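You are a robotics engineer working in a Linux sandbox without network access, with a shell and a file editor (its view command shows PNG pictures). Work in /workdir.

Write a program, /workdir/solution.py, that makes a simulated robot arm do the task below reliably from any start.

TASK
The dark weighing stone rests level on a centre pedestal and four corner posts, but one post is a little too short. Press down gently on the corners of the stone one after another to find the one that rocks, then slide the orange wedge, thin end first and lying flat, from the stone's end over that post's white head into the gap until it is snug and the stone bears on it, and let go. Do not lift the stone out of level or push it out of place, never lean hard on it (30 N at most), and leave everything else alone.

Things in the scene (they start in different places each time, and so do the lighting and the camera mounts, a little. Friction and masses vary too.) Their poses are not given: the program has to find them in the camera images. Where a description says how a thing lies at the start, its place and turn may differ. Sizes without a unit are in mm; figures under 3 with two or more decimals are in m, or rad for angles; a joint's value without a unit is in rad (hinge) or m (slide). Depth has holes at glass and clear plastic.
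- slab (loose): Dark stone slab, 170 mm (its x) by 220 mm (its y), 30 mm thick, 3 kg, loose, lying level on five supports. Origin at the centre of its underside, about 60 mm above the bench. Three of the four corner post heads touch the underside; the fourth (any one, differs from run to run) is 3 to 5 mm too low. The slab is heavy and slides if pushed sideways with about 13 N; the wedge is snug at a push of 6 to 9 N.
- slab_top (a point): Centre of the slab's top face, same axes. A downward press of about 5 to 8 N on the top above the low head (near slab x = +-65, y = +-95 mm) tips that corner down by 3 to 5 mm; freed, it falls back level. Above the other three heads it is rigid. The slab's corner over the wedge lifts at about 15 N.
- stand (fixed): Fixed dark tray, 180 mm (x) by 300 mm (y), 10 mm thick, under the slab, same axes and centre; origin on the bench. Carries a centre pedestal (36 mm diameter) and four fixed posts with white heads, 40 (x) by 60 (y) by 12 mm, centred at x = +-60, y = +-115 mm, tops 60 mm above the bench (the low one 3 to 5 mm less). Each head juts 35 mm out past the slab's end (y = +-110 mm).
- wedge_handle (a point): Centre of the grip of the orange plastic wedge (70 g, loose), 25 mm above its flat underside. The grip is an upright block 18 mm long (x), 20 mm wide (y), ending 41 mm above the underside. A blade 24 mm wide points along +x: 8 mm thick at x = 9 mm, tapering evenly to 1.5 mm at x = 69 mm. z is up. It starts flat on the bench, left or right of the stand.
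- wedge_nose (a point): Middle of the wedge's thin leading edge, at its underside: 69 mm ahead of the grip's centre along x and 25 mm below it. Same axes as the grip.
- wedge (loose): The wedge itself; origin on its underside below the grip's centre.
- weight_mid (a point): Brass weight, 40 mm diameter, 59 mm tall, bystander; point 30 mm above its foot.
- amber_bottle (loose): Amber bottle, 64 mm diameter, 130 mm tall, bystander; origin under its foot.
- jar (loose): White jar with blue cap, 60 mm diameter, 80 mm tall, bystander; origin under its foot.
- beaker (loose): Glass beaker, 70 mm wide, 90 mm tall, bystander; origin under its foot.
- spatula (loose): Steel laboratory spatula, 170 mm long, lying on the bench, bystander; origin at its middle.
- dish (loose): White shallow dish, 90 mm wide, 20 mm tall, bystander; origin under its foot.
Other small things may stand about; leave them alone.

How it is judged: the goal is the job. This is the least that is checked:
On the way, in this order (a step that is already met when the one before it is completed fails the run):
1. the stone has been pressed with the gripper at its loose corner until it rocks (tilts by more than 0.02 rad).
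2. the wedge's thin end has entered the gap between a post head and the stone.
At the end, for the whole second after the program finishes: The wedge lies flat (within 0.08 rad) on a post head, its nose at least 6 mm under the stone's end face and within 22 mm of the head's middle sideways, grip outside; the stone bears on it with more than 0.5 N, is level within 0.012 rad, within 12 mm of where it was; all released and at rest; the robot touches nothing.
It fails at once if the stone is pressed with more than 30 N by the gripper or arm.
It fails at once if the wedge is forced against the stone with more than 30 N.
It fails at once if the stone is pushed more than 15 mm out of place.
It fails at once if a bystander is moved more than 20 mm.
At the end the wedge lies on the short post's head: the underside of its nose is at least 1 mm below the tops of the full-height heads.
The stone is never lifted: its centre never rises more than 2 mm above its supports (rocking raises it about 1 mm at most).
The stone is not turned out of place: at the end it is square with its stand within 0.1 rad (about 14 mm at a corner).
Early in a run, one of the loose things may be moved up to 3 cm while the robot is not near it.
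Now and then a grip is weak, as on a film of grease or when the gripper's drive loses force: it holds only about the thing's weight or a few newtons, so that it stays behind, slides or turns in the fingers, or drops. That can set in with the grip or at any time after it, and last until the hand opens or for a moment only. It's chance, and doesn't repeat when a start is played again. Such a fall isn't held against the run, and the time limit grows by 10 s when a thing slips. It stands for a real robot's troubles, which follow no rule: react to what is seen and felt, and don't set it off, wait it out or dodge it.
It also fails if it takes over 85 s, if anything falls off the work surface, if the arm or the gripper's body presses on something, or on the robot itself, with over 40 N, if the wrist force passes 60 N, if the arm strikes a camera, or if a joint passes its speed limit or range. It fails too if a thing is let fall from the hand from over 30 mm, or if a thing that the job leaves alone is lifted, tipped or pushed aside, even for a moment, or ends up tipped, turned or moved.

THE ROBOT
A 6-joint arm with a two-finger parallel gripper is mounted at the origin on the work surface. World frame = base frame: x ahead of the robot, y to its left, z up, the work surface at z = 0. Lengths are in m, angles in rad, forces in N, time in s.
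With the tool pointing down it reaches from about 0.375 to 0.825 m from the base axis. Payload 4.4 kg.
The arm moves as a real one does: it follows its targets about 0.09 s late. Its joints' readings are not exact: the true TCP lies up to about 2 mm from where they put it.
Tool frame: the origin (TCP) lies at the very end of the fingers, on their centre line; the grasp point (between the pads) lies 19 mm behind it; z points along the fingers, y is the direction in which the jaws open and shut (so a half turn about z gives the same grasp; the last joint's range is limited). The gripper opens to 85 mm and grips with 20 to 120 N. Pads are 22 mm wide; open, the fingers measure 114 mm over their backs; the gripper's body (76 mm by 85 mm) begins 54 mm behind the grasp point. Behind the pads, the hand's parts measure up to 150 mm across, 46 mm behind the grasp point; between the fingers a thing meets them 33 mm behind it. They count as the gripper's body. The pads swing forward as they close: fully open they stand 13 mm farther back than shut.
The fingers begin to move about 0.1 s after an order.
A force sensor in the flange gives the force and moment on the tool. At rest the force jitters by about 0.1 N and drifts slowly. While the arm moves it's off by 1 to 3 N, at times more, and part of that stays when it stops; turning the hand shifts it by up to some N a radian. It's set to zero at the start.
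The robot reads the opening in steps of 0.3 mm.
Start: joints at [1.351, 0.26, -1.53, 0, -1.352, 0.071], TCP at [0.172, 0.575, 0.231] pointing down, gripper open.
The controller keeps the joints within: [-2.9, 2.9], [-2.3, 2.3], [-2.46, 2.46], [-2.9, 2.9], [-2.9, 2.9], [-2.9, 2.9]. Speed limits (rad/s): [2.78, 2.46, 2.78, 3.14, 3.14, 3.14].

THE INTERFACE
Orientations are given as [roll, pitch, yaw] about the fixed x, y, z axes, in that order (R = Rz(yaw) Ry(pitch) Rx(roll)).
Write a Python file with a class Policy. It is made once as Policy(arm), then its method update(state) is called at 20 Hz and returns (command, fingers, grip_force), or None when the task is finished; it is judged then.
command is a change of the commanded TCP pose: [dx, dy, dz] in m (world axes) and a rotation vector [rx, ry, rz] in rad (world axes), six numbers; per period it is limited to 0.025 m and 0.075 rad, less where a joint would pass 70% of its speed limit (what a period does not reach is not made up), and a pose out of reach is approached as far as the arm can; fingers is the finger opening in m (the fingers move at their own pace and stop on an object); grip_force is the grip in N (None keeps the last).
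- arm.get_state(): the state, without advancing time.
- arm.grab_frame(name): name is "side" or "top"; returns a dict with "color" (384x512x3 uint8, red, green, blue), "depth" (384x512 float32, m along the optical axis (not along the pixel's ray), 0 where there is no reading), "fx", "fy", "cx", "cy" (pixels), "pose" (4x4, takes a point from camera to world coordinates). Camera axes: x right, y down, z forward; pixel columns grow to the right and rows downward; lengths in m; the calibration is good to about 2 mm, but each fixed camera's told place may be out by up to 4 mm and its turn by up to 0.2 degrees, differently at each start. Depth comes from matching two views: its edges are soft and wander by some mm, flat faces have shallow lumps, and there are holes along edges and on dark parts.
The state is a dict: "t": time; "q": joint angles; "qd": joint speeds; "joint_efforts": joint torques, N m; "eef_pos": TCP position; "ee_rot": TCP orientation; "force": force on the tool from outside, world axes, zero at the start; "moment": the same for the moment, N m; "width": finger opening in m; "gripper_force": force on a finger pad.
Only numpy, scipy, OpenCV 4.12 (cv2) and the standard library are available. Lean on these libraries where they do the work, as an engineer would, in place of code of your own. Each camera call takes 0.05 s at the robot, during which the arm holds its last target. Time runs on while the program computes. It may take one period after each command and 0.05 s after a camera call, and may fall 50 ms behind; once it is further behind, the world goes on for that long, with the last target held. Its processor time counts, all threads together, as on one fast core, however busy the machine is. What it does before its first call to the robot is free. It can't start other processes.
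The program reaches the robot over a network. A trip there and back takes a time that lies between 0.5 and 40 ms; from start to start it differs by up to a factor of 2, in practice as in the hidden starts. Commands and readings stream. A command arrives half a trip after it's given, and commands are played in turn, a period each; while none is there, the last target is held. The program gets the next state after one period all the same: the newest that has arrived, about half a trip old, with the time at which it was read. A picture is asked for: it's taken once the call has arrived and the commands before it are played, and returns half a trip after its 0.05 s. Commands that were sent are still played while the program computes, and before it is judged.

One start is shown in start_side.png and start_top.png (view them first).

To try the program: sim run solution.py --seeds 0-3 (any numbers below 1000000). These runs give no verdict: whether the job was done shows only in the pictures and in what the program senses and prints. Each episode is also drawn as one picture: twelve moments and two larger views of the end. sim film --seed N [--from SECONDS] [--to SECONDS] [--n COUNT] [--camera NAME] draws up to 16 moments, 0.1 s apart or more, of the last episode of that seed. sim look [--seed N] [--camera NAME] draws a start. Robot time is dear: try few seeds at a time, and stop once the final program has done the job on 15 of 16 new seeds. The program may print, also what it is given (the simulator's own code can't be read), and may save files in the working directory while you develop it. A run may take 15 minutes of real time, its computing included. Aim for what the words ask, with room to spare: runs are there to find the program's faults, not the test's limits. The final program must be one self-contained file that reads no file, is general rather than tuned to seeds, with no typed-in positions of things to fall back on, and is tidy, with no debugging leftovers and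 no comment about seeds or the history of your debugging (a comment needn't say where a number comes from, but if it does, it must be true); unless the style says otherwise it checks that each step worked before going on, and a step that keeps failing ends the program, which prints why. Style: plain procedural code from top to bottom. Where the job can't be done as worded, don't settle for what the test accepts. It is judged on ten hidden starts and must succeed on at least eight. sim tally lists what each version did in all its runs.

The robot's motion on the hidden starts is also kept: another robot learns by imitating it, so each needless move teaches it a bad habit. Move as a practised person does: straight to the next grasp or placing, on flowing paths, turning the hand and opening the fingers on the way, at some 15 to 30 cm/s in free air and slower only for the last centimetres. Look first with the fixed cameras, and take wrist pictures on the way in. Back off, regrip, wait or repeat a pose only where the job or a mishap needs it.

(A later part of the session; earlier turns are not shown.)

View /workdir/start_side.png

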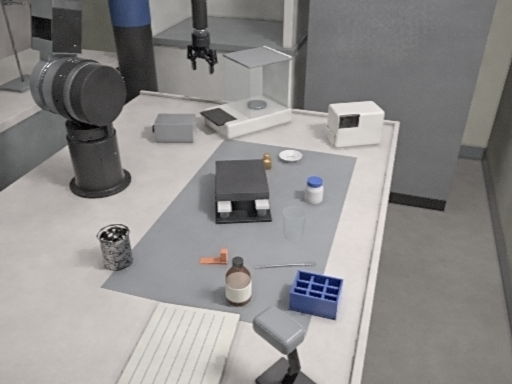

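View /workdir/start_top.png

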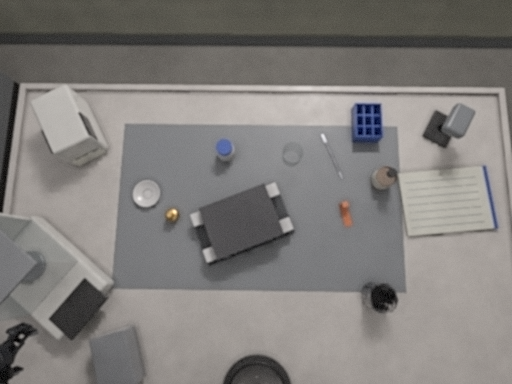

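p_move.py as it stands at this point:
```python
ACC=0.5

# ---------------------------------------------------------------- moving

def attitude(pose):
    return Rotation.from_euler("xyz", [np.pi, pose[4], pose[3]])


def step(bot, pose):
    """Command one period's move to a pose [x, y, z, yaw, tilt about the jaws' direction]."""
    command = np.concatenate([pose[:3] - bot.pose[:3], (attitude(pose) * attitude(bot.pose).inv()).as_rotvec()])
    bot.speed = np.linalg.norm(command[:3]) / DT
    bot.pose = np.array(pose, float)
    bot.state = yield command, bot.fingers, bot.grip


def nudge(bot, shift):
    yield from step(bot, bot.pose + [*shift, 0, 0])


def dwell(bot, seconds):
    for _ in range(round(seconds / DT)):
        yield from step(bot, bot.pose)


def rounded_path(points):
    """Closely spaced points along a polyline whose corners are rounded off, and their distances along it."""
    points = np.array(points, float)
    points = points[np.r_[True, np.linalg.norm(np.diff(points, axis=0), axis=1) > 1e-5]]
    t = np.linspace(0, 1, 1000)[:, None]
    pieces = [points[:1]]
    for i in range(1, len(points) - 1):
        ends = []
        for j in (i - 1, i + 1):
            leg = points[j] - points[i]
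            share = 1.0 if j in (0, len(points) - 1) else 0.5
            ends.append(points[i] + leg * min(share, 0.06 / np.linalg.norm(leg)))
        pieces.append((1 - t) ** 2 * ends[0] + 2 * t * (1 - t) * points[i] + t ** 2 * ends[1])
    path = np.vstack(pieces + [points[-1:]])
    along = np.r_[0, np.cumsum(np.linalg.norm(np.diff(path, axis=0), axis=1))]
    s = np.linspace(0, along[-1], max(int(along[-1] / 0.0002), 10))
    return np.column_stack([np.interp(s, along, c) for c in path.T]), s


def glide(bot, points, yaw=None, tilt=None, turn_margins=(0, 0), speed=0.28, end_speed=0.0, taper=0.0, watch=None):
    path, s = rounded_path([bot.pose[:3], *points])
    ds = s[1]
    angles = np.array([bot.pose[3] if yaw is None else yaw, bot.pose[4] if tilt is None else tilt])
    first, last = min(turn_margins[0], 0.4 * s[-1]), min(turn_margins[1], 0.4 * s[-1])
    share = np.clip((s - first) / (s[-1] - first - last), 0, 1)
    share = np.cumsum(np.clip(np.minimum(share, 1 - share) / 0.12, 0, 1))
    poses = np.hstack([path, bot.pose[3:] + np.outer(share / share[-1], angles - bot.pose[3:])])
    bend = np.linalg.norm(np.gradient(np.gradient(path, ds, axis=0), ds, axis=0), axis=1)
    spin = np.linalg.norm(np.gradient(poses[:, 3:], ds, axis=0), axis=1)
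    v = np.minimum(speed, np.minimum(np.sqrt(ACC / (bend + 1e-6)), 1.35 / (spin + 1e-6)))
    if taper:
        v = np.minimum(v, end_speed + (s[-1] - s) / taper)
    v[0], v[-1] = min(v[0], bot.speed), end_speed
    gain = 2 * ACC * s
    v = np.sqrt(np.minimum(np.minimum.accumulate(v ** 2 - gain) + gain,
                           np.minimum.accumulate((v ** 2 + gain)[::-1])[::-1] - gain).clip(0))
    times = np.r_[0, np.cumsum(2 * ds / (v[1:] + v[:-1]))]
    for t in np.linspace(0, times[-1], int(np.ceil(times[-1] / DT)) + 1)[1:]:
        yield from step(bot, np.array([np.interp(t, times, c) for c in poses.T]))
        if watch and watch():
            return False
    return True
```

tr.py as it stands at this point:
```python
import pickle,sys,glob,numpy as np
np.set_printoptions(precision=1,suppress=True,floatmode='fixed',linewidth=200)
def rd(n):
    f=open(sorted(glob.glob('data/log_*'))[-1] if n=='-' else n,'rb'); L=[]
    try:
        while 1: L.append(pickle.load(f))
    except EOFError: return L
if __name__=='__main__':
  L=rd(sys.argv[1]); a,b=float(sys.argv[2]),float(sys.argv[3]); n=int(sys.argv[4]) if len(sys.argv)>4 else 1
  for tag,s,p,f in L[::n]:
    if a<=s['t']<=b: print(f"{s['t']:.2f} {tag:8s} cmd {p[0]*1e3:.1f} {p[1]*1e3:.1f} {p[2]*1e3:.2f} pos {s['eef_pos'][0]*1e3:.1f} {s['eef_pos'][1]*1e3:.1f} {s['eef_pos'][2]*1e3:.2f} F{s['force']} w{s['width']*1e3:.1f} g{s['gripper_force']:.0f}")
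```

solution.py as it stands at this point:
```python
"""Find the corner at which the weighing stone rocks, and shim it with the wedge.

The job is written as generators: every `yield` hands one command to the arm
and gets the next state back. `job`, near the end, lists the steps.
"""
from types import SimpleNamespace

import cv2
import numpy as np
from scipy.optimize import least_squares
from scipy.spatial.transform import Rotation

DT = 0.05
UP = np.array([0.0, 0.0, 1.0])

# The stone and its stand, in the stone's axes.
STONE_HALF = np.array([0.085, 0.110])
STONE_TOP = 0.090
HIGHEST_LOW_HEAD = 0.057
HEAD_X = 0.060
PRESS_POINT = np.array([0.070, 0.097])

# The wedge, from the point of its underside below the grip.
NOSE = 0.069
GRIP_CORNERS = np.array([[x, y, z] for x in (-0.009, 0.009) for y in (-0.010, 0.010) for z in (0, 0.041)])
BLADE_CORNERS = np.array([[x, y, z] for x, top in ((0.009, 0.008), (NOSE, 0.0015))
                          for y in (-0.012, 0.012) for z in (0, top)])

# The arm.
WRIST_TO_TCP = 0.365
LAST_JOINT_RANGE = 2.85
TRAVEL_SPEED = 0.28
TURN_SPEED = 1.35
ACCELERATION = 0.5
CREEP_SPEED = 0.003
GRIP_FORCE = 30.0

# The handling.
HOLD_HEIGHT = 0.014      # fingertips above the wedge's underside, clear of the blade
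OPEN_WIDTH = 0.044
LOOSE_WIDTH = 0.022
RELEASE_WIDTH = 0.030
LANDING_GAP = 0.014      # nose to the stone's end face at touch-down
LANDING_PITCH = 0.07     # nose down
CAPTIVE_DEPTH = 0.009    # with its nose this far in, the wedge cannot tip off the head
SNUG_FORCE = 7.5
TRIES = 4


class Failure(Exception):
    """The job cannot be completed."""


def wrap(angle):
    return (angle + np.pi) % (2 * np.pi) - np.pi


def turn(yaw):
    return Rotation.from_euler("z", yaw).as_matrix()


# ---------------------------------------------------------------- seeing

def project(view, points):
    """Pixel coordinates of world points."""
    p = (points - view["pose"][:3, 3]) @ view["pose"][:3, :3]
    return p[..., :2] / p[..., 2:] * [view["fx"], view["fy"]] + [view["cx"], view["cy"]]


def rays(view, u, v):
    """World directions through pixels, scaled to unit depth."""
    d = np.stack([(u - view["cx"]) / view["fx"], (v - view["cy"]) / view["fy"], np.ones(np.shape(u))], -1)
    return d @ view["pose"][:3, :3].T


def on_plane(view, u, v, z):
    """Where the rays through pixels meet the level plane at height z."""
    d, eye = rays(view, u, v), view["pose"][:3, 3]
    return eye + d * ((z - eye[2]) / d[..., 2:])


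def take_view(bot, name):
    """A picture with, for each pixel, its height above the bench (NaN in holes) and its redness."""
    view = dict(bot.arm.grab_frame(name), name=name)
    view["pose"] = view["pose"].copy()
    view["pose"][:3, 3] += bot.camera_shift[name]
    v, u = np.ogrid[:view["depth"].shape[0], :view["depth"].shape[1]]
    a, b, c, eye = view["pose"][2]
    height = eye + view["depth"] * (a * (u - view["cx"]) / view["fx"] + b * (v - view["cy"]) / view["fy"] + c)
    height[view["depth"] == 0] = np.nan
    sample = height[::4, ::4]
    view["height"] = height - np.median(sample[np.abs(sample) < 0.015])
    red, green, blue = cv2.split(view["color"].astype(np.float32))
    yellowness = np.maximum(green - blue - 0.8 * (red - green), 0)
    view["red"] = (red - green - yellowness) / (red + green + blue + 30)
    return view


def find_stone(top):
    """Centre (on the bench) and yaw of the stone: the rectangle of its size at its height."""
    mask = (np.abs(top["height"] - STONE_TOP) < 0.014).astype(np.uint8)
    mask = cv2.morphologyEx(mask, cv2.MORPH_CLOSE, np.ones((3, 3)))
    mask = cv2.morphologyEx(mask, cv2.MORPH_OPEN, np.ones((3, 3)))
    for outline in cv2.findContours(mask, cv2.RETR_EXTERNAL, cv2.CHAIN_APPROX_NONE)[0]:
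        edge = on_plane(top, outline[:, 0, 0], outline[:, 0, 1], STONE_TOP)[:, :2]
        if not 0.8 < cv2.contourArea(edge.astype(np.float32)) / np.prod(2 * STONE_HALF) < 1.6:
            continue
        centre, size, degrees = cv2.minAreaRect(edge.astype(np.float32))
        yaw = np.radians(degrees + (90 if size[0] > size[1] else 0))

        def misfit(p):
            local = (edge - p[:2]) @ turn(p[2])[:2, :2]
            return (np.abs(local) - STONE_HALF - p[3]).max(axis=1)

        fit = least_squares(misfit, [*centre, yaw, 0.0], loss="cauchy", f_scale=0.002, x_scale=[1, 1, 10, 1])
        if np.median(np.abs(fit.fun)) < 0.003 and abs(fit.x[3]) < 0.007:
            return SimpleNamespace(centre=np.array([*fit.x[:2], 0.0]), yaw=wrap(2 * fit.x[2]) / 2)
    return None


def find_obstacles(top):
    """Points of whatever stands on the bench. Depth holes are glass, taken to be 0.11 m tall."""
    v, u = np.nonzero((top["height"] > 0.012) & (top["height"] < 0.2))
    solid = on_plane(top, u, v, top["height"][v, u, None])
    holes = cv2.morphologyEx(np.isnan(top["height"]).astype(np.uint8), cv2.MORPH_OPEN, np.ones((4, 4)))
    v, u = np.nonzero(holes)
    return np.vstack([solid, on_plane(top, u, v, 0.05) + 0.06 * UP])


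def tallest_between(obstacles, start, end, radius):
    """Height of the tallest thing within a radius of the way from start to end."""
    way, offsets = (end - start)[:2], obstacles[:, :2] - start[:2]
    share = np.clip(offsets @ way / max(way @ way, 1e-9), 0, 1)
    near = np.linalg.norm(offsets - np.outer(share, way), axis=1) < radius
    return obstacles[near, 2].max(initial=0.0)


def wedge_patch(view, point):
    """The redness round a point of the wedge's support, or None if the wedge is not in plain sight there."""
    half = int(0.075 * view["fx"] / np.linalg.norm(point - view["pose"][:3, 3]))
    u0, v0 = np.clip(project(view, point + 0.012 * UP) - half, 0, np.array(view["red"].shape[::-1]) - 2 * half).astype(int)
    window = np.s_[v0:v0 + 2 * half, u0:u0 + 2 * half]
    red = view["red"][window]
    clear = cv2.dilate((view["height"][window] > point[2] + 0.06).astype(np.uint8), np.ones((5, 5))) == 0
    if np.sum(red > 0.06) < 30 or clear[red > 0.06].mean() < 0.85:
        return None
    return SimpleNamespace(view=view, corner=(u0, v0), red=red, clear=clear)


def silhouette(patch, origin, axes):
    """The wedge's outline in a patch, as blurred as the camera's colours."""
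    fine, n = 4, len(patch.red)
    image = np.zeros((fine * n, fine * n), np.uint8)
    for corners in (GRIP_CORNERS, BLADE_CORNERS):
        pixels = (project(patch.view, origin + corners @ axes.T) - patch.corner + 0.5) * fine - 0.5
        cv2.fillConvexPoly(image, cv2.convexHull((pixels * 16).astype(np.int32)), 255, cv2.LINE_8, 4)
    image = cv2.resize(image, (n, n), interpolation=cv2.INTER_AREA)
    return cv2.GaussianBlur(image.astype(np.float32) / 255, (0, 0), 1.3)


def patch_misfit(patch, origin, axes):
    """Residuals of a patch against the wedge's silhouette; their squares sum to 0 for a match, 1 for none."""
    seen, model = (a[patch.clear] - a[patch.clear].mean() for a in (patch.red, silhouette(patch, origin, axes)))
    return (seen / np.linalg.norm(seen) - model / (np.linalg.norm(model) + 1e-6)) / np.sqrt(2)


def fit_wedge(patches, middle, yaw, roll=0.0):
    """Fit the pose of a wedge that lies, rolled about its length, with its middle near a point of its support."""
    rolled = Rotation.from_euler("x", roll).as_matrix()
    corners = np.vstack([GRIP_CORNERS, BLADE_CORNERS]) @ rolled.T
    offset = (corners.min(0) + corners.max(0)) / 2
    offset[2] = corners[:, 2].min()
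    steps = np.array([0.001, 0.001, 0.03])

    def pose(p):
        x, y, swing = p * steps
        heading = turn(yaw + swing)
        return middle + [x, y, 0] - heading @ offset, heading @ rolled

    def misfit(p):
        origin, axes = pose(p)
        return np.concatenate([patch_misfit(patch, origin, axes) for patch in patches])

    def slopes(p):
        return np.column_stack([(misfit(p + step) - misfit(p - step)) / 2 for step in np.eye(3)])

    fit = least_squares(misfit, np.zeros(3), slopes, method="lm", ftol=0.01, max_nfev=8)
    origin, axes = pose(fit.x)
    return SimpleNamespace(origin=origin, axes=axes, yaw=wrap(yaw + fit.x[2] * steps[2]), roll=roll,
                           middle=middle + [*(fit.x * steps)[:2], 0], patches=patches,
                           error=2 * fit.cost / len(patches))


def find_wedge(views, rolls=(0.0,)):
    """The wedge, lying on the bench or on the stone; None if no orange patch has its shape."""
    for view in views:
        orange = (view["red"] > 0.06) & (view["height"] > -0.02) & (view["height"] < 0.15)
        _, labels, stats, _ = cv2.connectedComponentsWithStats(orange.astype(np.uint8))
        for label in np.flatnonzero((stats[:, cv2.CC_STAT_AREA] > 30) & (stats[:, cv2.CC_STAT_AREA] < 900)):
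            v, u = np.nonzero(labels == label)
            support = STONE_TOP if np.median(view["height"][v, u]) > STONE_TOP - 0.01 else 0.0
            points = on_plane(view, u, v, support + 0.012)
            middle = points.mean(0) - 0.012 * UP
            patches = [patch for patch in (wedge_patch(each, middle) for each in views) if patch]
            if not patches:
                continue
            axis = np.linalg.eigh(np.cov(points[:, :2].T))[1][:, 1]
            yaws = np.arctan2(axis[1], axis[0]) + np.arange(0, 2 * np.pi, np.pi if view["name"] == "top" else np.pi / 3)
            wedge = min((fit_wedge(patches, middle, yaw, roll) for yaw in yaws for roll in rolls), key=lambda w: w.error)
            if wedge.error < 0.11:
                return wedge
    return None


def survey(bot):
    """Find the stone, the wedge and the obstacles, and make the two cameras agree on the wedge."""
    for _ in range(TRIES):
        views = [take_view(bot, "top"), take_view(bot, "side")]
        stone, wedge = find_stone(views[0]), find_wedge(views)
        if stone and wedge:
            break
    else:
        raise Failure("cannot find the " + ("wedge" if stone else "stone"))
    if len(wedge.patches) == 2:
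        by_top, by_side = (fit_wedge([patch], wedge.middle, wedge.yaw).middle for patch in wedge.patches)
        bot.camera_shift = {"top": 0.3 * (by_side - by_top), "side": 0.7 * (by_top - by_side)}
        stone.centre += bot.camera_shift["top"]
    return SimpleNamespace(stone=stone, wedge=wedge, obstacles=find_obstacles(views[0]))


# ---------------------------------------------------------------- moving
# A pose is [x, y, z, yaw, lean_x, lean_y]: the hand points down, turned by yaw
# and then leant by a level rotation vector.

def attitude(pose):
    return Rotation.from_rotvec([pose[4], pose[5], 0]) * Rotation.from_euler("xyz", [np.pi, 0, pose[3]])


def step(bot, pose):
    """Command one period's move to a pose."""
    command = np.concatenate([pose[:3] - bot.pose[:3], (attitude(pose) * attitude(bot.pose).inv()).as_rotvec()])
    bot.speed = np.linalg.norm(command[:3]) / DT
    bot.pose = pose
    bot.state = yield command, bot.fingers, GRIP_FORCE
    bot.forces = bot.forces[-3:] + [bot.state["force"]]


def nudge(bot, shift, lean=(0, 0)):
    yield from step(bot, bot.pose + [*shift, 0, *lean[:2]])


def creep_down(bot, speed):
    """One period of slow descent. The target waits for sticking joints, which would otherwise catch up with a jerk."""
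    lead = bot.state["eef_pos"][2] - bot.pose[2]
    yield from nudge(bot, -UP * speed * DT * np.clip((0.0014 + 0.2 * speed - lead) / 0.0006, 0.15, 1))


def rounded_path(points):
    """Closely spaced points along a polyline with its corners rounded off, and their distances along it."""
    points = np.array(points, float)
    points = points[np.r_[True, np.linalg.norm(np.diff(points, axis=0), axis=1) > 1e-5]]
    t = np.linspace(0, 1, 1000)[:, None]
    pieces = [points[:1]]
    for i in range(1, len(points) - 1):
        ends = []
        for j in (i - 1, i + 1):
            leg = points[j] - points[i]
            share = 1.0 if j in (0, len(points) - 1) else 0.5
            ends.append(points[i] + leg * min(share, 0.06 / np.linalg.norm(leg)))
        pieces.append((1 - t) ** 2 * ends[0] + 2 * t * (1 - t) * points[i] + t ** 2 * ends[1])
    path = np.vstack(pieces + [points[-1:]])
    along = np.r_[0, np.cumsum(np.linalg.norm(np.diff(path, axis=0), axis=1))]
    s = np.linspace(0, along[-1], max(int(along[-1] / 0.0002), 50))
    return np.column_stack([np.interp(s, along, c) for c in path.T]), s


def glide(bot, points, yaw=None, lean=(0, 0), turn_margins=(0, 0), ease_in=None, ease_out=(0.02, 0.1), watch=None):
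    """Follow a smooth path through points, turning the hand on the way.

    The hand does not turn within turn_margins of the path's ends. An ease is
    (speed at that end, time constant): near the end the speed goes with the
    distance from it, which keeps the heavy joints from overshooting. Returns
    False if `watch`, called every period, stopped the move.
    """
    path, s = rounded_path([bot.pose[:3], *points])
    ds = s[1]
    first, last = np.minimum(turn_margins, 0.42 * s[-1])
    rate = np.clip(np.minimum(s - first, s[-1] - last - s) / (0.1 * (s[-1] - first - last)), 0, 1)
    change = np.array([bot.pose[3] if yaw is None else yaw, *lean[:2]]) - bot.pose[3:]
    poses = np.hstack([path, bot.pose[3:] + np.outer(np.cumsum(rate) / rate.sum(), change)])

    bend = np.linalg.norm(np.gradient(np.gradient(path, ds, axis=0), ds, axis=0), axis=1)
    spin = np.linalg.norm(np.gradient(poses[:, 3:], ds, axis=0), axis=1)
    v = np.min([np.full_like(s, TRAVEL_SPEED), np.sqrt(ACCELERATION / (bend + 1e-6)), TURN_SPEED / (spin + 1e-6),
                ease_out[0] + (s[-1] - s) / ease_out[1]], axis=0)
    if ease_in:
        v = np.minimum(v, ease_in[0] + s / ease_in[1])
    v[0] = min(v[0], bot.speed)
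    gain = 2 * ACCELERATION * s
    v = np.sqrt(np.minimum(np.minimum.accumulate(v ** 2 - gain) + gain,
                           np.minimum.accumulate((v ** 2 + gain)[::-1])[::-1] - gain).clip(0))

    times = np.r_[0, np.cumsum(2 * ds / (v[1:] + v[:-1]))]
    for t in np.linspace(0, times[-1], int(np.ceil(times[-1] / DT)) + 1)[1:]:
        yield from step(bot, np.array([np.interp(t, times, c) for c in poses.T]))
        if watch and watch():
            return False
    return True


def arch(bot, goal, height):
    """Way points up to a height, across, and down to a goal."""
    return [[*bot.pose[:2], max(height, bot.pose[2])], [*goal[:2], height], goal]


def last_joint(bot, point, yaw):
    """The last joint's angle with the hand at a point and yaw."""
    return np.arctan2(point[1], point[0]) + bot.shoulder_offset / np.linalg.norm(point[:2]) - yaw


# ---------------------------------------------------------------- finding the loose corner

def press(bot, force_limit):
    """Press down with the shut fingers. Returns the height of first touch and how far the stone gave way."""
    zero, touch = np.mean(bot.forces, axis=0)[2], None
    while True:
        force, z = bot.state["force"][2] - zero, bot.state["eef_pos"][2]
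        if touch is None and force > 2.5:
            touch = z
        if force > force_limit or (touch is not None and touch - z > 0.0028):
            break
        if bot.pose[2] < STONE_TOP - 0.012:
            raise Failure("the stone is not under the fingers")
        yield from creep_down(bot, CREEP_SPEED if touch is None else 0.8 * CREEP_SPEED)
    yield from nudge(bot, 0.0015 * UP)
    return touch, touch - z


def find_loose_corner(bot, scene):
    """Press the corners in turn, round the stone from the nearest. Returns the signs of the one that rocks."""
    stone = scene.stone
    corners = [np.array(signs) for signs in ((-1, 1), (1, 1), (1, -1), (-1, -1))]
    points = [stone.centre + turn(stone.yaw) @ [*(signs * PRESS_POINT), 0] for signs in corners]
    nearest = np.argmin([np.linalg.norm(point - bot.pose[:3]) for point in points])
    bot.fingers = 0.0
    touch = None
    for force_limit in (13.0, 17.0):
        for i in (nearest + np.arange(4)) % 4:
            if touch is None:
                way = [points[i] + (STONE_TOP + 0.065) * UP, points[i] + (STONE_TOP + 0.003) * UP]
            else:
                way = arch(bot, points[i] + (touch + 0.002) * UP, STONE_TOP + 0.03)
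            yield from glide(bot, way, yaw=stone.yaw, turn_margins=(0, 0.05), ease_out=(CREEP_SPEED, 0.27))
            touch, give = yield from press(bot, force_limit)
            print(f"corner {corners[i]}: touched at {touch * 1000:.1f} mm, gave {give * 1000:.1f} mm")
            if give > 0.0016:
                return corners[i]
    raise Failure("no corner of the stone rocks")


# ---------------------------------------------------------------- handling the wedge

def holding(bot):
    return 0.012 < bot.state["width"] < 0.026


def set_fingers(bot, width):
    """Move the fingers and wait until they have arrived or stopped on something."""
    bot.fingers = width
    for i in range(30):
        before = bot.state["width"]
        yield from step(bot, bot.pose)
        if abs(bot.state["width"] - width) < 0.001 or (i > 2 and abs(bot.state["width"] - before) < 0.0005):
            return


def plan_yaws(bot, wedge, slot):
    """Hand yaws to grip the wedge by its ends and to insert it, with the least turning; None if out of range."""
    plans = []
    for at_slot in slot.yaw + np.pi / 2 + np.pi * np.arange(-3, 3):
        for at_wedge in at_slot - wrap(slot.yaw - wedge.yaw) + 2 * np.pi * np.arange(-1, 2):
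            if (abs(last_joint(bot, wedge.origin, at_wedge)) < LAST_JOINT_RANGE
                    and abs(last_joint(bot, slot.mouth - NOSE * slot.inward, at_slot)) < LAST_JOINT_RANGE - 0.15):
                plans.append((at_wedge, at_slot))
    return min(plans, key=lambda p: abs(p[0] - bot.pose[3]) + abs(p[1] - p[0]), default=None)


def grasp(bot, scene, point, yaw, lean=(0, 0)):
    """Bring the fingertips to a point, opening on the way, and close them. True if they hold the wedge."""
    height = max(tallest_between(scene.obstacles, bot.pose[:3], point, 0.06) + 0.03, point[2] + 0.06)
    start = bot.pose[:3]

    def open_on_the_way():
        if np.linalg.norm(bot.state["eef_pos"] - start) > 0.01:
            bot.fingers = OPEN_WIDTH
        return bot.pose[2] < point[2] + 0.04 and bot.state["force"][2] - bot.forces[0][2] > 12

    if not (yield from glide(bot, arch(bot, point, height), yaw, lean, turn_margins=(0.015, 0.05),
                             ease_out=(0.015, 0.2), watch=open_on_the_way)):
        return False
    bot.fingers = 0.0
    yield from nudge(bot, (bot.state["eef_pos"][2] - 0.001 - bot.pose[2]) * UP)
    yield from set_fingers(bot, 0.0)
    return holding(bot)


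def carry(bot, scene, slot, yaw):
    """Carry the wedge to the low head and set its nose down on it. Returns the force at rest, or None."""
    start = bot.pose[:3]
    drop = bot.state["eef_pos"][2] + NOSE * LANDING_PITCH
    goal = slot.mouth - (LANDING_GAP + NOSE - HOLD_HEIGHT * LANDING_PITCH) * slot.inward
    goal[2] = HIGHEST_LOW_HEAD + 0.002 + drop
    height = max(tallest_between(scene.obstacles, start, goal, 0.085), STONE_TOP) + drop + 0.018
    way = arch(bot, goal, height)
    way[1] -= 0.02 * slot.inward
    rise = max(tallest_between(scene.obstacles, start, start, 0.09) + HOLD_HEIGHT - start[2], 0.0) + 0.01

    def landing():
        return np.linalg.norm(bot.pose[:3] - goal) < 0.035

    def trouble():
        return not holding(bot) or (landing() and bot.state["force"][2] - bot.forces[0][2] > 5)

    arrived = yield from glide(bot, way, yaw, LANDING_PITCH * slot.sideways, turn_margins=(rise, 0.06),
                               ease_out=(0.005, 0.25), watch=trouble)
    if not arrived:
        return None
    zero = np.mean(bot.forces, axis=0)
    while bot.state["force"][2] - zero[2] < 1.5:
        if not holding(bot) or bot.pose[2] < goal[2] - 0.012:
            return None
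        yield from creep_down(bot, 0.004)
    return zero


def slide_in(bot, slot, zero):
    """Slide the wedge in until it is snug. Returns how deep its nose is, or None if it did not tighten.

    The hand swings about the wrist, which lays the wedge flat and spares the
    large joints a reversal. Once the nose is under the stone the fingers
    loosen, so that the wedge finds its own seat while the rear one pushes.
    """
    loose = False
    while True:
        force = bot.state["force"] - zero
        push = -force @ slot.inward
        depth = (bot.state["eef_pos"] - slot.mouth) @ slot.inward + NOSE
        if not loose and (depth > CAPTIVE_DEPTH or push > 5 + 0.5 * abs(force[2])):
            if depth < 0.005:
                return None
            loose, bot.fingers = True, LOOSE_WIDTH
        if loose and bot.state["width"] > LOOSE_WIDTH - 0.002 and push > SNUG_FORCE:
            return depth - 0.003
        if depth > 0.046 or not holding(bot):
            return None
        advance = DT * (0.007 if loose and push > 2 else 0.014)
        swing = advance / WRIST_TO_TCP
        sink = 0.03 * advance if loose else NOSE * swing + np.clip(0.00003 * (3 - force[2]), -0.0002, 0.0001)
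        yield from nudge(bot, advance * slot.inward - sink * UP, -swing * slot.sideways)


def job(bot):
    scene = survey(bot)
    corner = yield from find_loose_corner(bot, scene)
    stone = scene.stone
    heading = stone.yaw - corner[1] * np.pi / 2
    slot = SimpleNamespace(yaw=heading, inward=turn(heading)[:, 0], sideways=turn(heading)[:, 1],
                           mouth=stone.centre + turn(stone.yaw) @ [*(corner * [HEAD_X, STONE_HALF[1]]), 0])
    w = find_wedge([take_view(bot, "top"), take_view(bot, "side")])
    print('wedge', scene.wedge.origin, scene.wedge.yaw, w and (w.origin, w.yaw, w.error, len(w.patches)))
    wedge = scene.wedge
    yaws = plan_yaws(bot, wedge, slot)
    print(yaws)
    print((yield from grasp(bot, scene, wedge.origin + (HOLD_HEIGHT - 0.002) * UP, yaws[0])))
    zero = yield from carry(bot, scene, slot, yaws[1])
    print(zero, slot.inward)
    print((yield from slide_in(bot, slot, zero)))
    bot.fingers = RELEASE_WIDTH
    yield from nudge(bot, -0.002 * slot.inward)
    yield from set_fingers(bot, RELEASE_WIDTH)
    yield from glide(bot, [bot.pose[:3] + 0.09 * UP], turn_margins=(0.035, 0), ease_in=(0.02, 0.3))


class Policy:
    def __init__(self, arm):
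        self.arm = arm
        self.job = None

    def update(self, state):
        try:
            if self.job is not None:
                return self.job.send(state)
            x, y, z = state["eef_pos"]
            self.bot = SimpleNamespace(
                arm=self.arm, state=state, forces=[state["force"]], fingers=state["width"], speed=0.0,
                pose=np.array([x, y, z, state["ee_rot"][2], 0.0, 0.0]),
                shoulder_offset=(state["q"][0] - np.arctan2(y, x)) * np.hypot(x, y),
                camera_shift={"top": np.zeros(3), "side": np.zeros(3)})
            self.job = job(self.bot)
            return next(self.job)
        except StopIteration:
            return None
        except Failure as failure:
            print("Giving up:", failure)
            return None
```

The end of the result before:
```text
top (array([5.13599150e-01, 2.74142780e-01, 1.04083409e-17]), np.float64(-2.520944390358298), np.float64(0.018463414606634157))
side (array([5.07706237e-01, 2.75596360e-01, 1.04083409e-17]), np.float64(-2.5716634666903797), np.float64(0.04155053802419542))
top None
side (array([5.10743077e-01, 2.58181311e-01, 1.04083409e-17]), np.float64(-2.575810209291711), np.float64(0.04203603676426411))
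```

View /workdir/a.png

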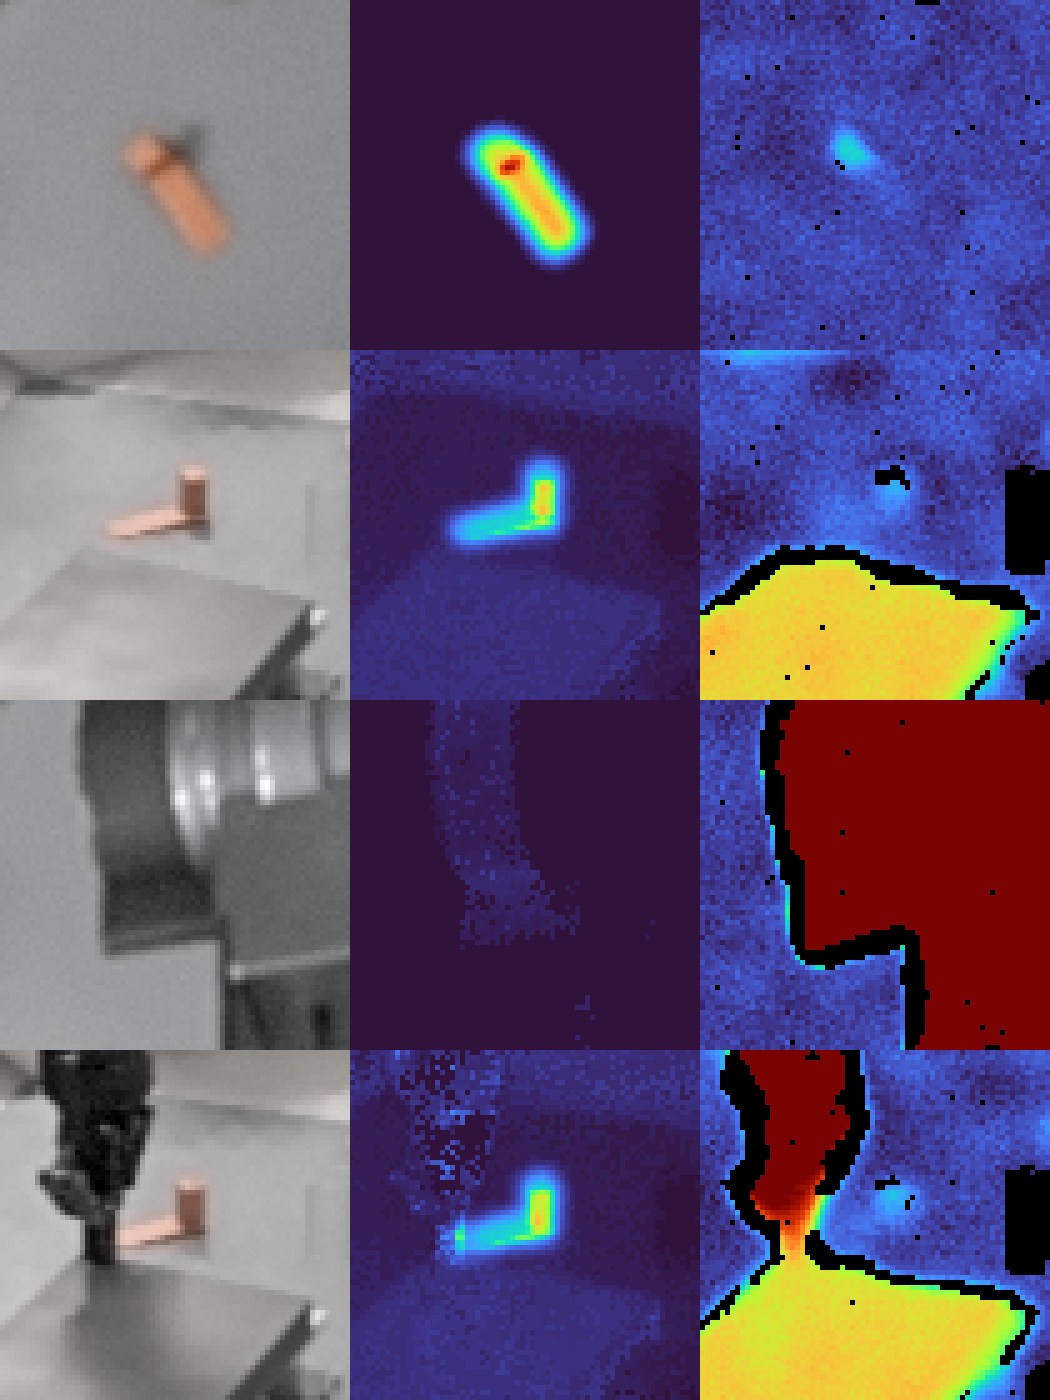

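```bash
cd /workdir; sim film --seed 0 --from 0 --to 6 --n 16 --camera side
```

```text
picture: /workdir/pics/part_0_0.png
```

View /workdir/pics/part_0_0.png

```bash
cd /workdir; python3 -c "
import cv2,numpy as np
a=cv2.imread('pics/part_0_0.png').astype('f4'); H,W=a.shape[:2]; print(H,W); h,w=H//4,W//4
for k in range(16):
    c=a[k//4*h:k//4*h+h,k%4*w:k%4*w+w]; r=(c[...,2]-c[...,1])/(c.sum(2)+30); r[h//2+10:]=0; r[:h//4]=0; v,u=np.nonzero(r>.08); print(k*.4,u.mean().round(1),v.mean().round(1))
"
```

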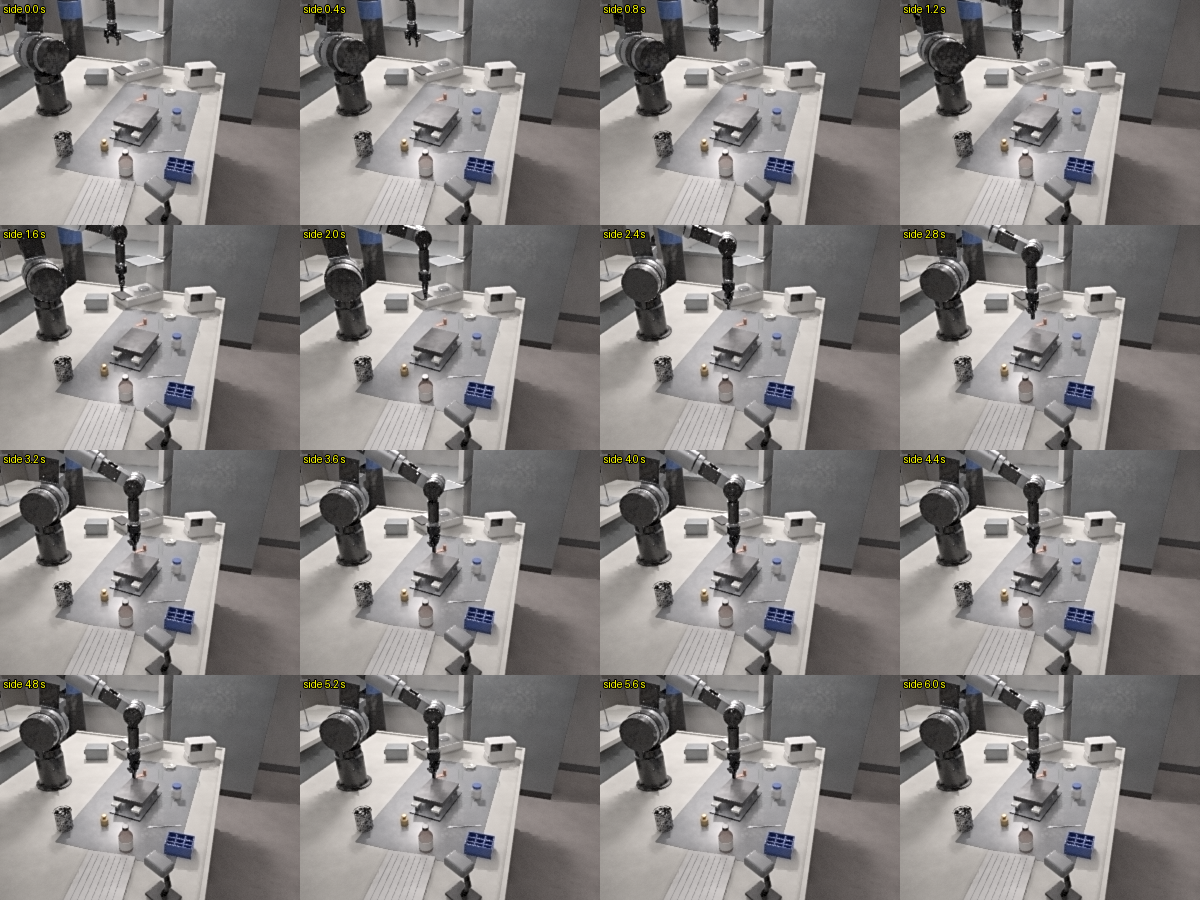

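```text
900 1200
0.0 144.4 96.8
0.4 144.4 96.8
0.8 144.4 96.8
1.2000000000000002 144.4 96.8
1.6 144.4 96.8
2.0 144.4 96.8
2.4000000000000004 144.4 96.8
2.8000000000000003 144.2 97.0
3.2 140.5 98.2
3.6 143.8 98.0
4.0 141.6 98.6
4.4 143.8 98.0
4.800000000000001 141.6 98.4
5.2 140.2 98.8
5.6000000000000005 140.2 99.0
6.0 143.8 98.0
```

```bash
cd /workdir; python3 - <<'E'
s=open('solution.py').read()
i=s.index("def plan_yaws"); j=s.index("class Policy")
s=s[:i]+'''def locate_slot(stone, corner):
    """The gap over a corner's head: the middle of its mouth (on the bench) and the way in."""
    yaw = stone.yaw - corner[1] * np.pi / 2
    mouth = stone.centre + turn(stone.yaw) @ [*(corner * [HEAD_X, STONE_HALF[1]]), 0]
    return SimpleNamespace(mouth=mouth, yaw=yaw, inward=turn(yaw)[:, 0], sideways=turn(yaw)[:, 1])


def plan_yaws(bot, origin, heading, slot):
    """Hand yaws to grip the wedge, front and back, and to insert it; None if the last joint's range allows none."""
    plans = []
    for at_slot in slot.yaw + np.pi / 2 + np.pi * np.arange(-3, 3):
        for at_wedge in at_slot - wrap(slot.yaw - heading) + 2 * np.pi * np.arange(-1, 2):
            if (abs(last_joint(bot, origin, at_wedge)) < LAST_JOINT_RANGE
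                    and abs(last_joint(bot, slot.mouth - NOSE * slot.inward, at_slot)) < LAST_JOINT_RANGE - 0.12):
                plans.append((at_wedge, at_slot))
    return min(plans, key=lambda p: abs(p[0] - bot.pose[3]) + abs(p[1] - p[0]), default=None)


def stand_aside(bot, point):
    """Swing the arm away from a point, so that the top camera can see it."""
    azimuth = np.arctan2(point[1], point[0])
    goal = turn(azimuth - np.copysign(0.75, azimuth)) @ [0.45, 0, 0.2]
    yield from glide(bot, [[*bot.pose[:2], 0.2], goal], yaw=np.arctan2(goal[1], goal[0]), turn_margins=(0.05, 0))
    yield from dwell(bot, 0.2)


def look_for_wedge(bot, scene, expected, rolls):
    """Find the wedge from where the arm is, or else from above its expected place, or else from aside."""
    wedge = find_wedge(take_views(bot), rolls)
    if wedge is None and np.linalg.norm((expected - bot.pose[:3])[:2]) > 0.05:
        height = max(tallest_between(scene.obstacles, bot.pose[:3], expected, 0.06), STONE_TOP) + 0.04
        yield from glide(bot, arch(bot, np.array([*expected[:2], height]), height))
        wedge = find_wedge(take_views(bot), rolls)
    if wedge is None:
        yield from stand_aside(bot, expected)
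        wedge = find_wedge(take_views(bot), rolls)
    if wedge is None:
        raise Failure("cannot see the wedge lying anywhere that it can be picked up from")
    return wedge


def reach(bot, scene, point, yaw, lean=(0, 0)):
    """Bring the fingertips down to a point, opening them on the way. False if they meet something."""
    start = bot.pose[:3]
    height = max(tallest_between(scene.obstacles, start, point, 0.06) + 0.03, point[2] + 0.06)

    def watch():
        if np.linalg.norm(bot.state["eef_pos"] - start) > 0.01:
            bot.fingers = OPEN_WIDTH
        return np.linalg.norm(bot.pose[:3] - point) < 0.04 and bot.state["force"][2] - bot.forces[0][2] > 8

    return (yield from glide(bot, arch(bot, point, height), yaw, lean, turn_margins=(0.015, 0.05),
                             ease_out=(0.015, 0.2), watch=watch))


def grip(bot):
    """Stop the descent and close the fingers. True if they hold the wedge."""
    bot.fingers = 0.0
    yield from nudge(bot, (bot.state["eef_pos"][2] - 0.001 - bot.pose[2]) * UP)
    yield from set_fingers(bot, 0.0)
    return holding(bot)


def let_go_and_rise(bot, width):
    """Open the fingers and draw them straight up off the wedge's grip."""
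    yield from set_fingers(bot, width)
    yield from glide(bot, [bot.pose[:3] + 0.08 * UP], turn_margins=(0.033, 0), ease_in=(0.012, 0.25))


def pick_up(bot, scene, wedge, slot):
    """Grip the wedge by the front and back of its grip. Returns the hand's yaw for the slot, or None.

    If the last joint's range allows no such grip, the wedge is first turned a little where it lies.
    """
    point = wedge.origin + HOLD_HEIGHT * UP
    for twist in sorted(np.arange(-6, 7) * 0.1, key=abs):
        yaws = plan_yaws(bot, wedge.origin, wedge.yaw + twist, slot)
        if yaws:
            break
    if twist == 0:
        if not (yield from reach(bot, scene, point, yaws[0])):
            return None
    else:
        crosswise = yaws[0] + np.copysign(np.pi / 2, last_joint(bot, point, yaws[0]))
        if not ((yield from reach(bot, scene, point, crosswise - twist)) and (yield from grip(bot))):
            return None
        yield from glide(bot, [point + 0.008 * UP], crosswise)
        yield from set_fingers(bot, OPEN_WIDTH)
        yield from glide(bot, [point + 0.001 * UP], yaws[0])
        yield from dwell(bot, 0.1)
    return yaws[1] if (yield from grip(bot)) else None


def carry(bot, scene, slot, yaw, support):
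    """Carry the wedge to just above the low head, tipping its nose down. False if it is lost on the way."""
    start = bot.pose[:3]
    hang = bot.state["eef_pos"][2] - support + NOSE * LANDING_PITCH
    goal = slot.mouth - (LANDING_GAP + NOSE - HOLD_HEIGHT * LANDING_PITCH) * slot.inward
    goal[2] = HIGHEST_LOW_HEAD + 0.001 + hang
    height = max(tallest_between(scene.obstacles, start, goal, 0.085), STONE_TOP) + hang + 0.018
    way = arch(bot, goal, height)
    way[1] -= 0.02 * slot.inward
    rise = max(tallest_between(scene.obstacles, start, start, 0.09) - support, 0.0) + 0.01

    def watch():
        landing = np.linalg.norm(bot.pose[:3] - goal) < 0.03
        return not holding(bot) or (landing and bot.state["force"][2] - bot.forces[0][2] > 4)

    lean = LANDING_PITCH * slot.sideways
    arrived = yield from glide(bot, way, yaw, lean, turn_margins=(rise, 0.06), ease_out=(0.005, 0.25), watch=watch)
    if not arrived and holding(bot):
        print("the wedge has slid down in the fingers")
        yield from glide(bot, [[*goal[:2], bot.state["eef_pos"][2] + 0.008]], yaw, lean)
        yield from dwell(bot, 0.3)
    return holding(bot)


def touch_down(bot, speed, distance):
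    """Lower the wedge until it touches. Returns the force reading from before the touch, or None."""
    zero, lowest = np.mean(bot.forces, axis=0), bot.pose[2] - distance
    while bot.state["force"][2] - zero[2] < 1.5:
        if not holding(bot) or bot.pose[2] < lowest:
            return None
        yield from creep_down(bot, speed)
    return zero


def swing(bot, slot, advance, sink):
    """Move the fingertips along the slot by turning the hand about the wrist."""
    yield from nudge(bot, advance * slot.inward - sink * UP, -advance / WRIST_TO_TCP * slot.sideways)


def slide_in(bot, slot):
    """Set the nose on the head and slide the wedge in. True once it is snug.

    The hand swings about the wrist, which lays the wedge flat and spares the
    large joints a reversal. Once the nose is under the stone the fingers
    loosen, so that the wedge finds its own seat while the rear one pushes.
    """
    zero = yield from touch_down(bot, 0.0045, 0.02)
    if zero is None:
        return False
    loose = False
    while holding(bot):
        force = bot.state["force"] - zero
        push = -force @ slot.inward
        depth = (bot.state["eef_pos"] - slot.mouth) @ slot.inward + NOSE
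        resisted = push > 4 + 0.5 * abs(force[2])
        if depth > MAX_DEPTH or (resisted and depth < MIN_DEPTH):
            break
        if not loose and (depth > CAPTIVE_DEPTH or resisted):
            loose, bot.fingers = True, LOOSE_WIDTH
        if bot.state["width"] > LOOSE_WIDTH - 0.001 and push > SNUG_FORCE:
            print(f"snug at {push:.1f} N, about {depth * 1000 - 3:.0f} mm in")
            return True
        if loose:
            advance = DT * (0.006 if push > 2 else 0.014)
            sink = 0.03 * advance
        else:
            advance = DT * 0.016
            sink = NOSE * advance / WRIST_TO_TCP + np.clip(0.00003 * (3 - force[2]), -0.0002, 0.00005)
        yield from swing(bot, slot, advance, sink)
    return False


def release(bot, slot):
    """Let go of the snug wedge, centring the fingers on its grip so that they rise clear of it."""
    bot.fingers = RELEASE_WIDTH
    for _ in range(2):
        yield from swing(bot, slot, -0.0022, 0.0)
    yield from let_go_and_rise(bot, RELEASE_WIDTH)


def put_back(bot, scene, slot, wedge):
    """Draw the wedge out of the slot and set it down where it was picked up, for a fresh grip."""
    yield from set_fingers(bot, 0.0)
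    back = slot.mouth - (NOSE + 0.02) * slot.inward + (bot.pose[2] + 0.002) * UP
    goal = wedge.origin + (HOLD_HEIGHT + 0.03) * UP
    height = max(tallest_between(scene.obstacles, back, goal, 0.085), STONE_TOP) + 0.05
    yield from glide(bot, [back], lean=bot.pose[4:], ease_in=(0.02, 0.3))
    if holding(bot):
        yaw = bot.pose[3] + wrap(wedge.yaw - slot.yaw)
        yaw += np.clip(excess := last_joint(bot, goal, yaw), None, None) - np.clip(excess, -2.5, 2.5)
        heading = slot.yaw + yaw - bot.pose[3]
        yield from glide(bot, arch(bot, goal, height), yaw, LANDING_PITCH * turn(heading)[:, 1],
                         turn_margins=(0.05, 0.04), ease_out=(0.012, 0.25))
        yield from touch_down(bot, 0.012, 0.032)


def wedge_in_slot(views, slot):
    """Whether a camera sees the wedge's grip standing over the head, outside the stone."""
    axis = [slot.mouth - out * slot.inward + (HIGHEST_LOW_HEAD + 0.035) * UP for out in np.linspace(0.036, 0.056, 5)]
    for view in views:
        u, v = np.round(project(view, np.array(axis))).astype(int).T
        if cv2.dilate(cv2.blur(view["red"], (3, 3)), np.ones((5, 5)))[v, u].max() > 0.06:
            return True
    return False


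# ---------------------------------------------------------------- the job

def job(bot):
    scene = survey(bot)
    corner = yield from find_loose_corner(bot, scene)
    slot = locate_slot(scene.stone, corner)

    expected, rolls = scene.wedge.origin, (0.0,)
    for _ in range(TRIES):
        wedge = yield from look_for_wedge(bot, scene, expected, rolls)
        print('DBG wedge', scene.wedge.origin.round(4), round(scene.wedge.yaw,2), wedge.origin.round(4), round(wedge.yaw,2), round(wedge.error,3), [p.view['name'] for p in wedge.patches], wedge.roll, 'stone', scene.stone.centre.round(3), round(scene.stone.yaw,2))
        rolls = (0.0, np.pi / 2, -np.pi / 2)
        if wedge.roll:
            raise Failure("the wedge lies on its side")
        yaw = yield from pick_up(bot, scene, wedge, slot)
        if yaw is None:
            print("missed the wedge")
        elif not (yield from carry(bot, scene, slot, yaw, wedge.origin[2])):
            print("the wedge slipped out of the fingers")
        elif not (yield from slide_in(bot, slot)):
            print("the wedge did not go in")
            yield from put_back(bot, scene, slot, wedge)
        else:
            yield from release(bot, slot)
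            if wedge_in_slot(take_views(bot), slot):
                return
            yield from stand_aside(bot, slot.mouth)
            if wedge_in_slot(take_views(bot), slot):
                return
            print("the wedge did not stay in")
            expected = slot.mouth
            continue
        expected = bot.pose[:3]
        yield from let_go_and_rise(bot, OPEN_WIDTH)
    raise Failure(f"the wedge is not in after {TRIES} tries")


'''+s[j:]
s=s.replace("        yaw += np.clip(excess := last_joint(bot, goal, yaw), None, None) - np.clip(excess, -2.5, 2.5)\n","        joint = last_joint(bot, goal, yaw)\n        yaw += joint - np.clip(joint, -2.5, 2.5)\n")
s=s.replace('''def find_stone(''','''def take_views(bot):
    return [take_view(bot, "top"), take_view(bot, "side")]


def find_stone(''').replace('''views = [take_view(bot, "top"), take_view(bot, "side")]''','views = take_views(bot)')
s=s.replace('''def creep_down(''','''def dwell(bot, seconds):
    for _ in range(round(seconds / DT)):
        yield from step(bot, bot.pose)


def creep_down(''')
s=s.replace("SNUG_FORCE = 7.5","MIN_DEPTH = 0.005        # stopped short of this, the nose has met the stone's end face\nMAX_DEPTH = 0.046\nSNUG_FORCE = 7.0")
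s=s.replace("HOLD_HEIGHT = 0.014 ","HOLD_HEIGHT = 0.012 ")
open('solution.py','w').write(s)
E
cat > sm.py <<'E'
"""summary of the last n logs"""
from tr import *
import itertools
for n in sorted(glob.glob('data/log_*'))[-int(sys.argv[1]):]:
    L=rd(n); out=[]
    for tag,g in itertools.groupby(enumerate(L),lambda x:x[1][0].split('/')[0]+('P' if 'press' in x[1][0] else '')):
        g=list(g); i,k=g[0][0],g[-1][0]; txt=f"{tag}@{L[i][1]['t']:.1f}"
        if tag.endswith('P'): F=np.array([x[1]['force'][2] for x in L[i:k+8]]); txt=f"P({F.max()-F[0]:.0f}N {(k-i)/20:.1f}s)"
        if tag=='slide_i':
            F=np.array([x[1]['force'] for x in L[i:k+8]])-L[i][1]['force']; w=np.array([x[1]['width'] for x in L[i:k+8]]); H=np.linalg.norm(F[:,:2],axis=1); lo=w>.021
            txt+=f"(held Fz {F[~lo,2].max():.1f} H {H[~lo].max():.1f}"+(f"; loose Fz {F[lo,2].min():.1f}..{F[lo,2].max():.1f} H {H[lo].max():.1f} end Fz {F[k-i,2]:.1f})" if lo.any() else ')')
        if tag=='release' and k-i>10: F=np.array([x[1]['force'] for x in L[i+7:i+28]]); txt+=f"({np.abs(F-np.median(F,0)).max():.1f})"
        if tag!='find_lo': out.append(txt)
    print(n[9:-4],' '.join(out),'q6max %.2f'%max(abs(x[1]['q'][5]) for x in L),'end err',((L[-1][1]['eef_pos']-L[-1][2][:3])*1e3))
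E
cat solution.py p_log.py > exp.py; sim run exp.py --seeds 1-4; python3 sm.py 4
```

```text
seed 1: ran (30.57 s)
  peaks (forces smoothed over 0.04 s; joint_speed as a share of its limit): {'wrist_N': 16.23, 'joint_speed': 0.32}
  printed:
    /workdir/data/log_1799214775_6282
    corner [-1  1]: touched at 88.8 mm, gave 0.0 mm
    corner [1 1]: touched at 88.4 mm, gave 2.9 mm
    DBG wedge [ 0.3827 -0.3224  0.    ] 1.8 [ 0.4053 -0.3297  0.    ] 1.8 0.024 ['top', 'side'] 0.0 stone [0.616 0.005 0.   ] -0.15
    snug at 7.7 N, about 21 mm in
seed 2: ran (28.42 s)
  peaks (forces smoothed over 0.04 s; joint_speed as a share of its limit): {'wrist_N': 22.63, 'joint_speed': 0.41}
  printed:
    /workdir/data/log_1799214775_6281
    corner [-1  1]: touched at 89.2 mm, gave 0.1 mm
    corner [1 1]: touched at 88.9 mm, gave 0.1 mm
    corner [ 1 -1]: touched at 88.8 mm, gave 2.9 mm
    DBG wedge [0.3679 0.2573 0.    ] 0.25 [0.3834 0.2674 0.    ] 0.25 0.02 ['top', 'side'] 0.0 stone [ 0.432 -0.129  0.   ] -0.16
    snug at 8.0 N, about 32 mm in
seed 3: ran (18.17 s)
  peaks (forces smoothed over 0.04 s; joint_speed as a share of its limit): {'wrist_N': 12.75, 'joint_speed': 0.41}
  printed:
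    /workdir/data/log_1799214775_6286
    corner [-1  1]: touched at 89.1 mm, gave 2.8 mm
    DBG wedge [0.577  0.3138 0.    ] 2.8 [0.5954 0.3046 0.    ] 2.79 0.028 ['top', 'side'] 0.0 stone [0.439 0.062 0.   ] -0.05
    snug at 7.2 N, about 20 mm in
seed 4: ran (26.67 s)
  peaks (forces smoothed over 0.04 s; joint_speed as a share of its limit): {'wrist_N': 20.37, 'joint_speed': 0.28}
  printed:
    /workdir/data/log_1799214775_6283
    corner [-1  1]: touched at 89.0 mm, gave 0.0 mm
    corner [1 1]: touched at 88.6 mm, gave 0.0 mm
    corner [ 1 -1]: touched at 88.6 mm, gave 2.8 mm
    DBG wedge [0.4714 0.4162 0.    ] -2.62 [0.491  0.4095 0.    ] -2.61 0.014 ['top'] 0.0 stone [0.537 0.1   0.   ] 0.34
    snug at 8.0 N, about 18 mm in
seed 1 drawn, picture: /workdir/pics/film_17_1.png
seed 2 drawn, picture: /workdir/pics/film_17_2.png
seed 3 drawn, picture: /workdir/pics/film_17_3.png
seed 4 drawn, picture: /workdir/pics/film_17_4.png
4 run
1799214775_6281 P(18N 1.6s) P(23N 1.7s) P(7N 2.5s) pick_up@13.8 carry@17.4 slide_i@21.5(held Fz 14.5 H 7.2; loose Fz -0.5..1.1 H 8.5 end Fz 0.5) release@25.7(1.7) @27.0 q6max 2.02 end err [ 2.2 -0.3  3.8]
1799214775_6282 P(16N 2.0s) P(9N 8.8s) pick_up@16.7 carry@20.4 slide_i@24.6(held Fz 9.9 H 4.0; loose Fz 0.3..4.6 H 8.6 end Fz 2.6) release@27.9(1.3) @29.2 q6max 2.73 end err [2.1 0.5 3.3]
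1799214775_6283 P(15N 1.7s) P(20N 1.8s) P(10N 2.9s) pick_up@13.8 carry@17.1 slide_i@20.9(held Fz 18.9 H 6.7; loose Fz 0.2..1.5 H 8.3 end Fz 0.8) release@24.0(2.8) @25.3 q6max 1.34 end err [2.5 0.7 3.3]
1799214775_6286 P(10N 2.9s) pick_up@6.2 carry@9.0 slide_i@12.3(held Fz 7.3 H 3.3; loose Fz -0.0..1.4 H 7.7 end Fz 0.6) release@15.5(1.9) @16.8 q6max 2.49 end err [2.0 1.9 2.4]
```

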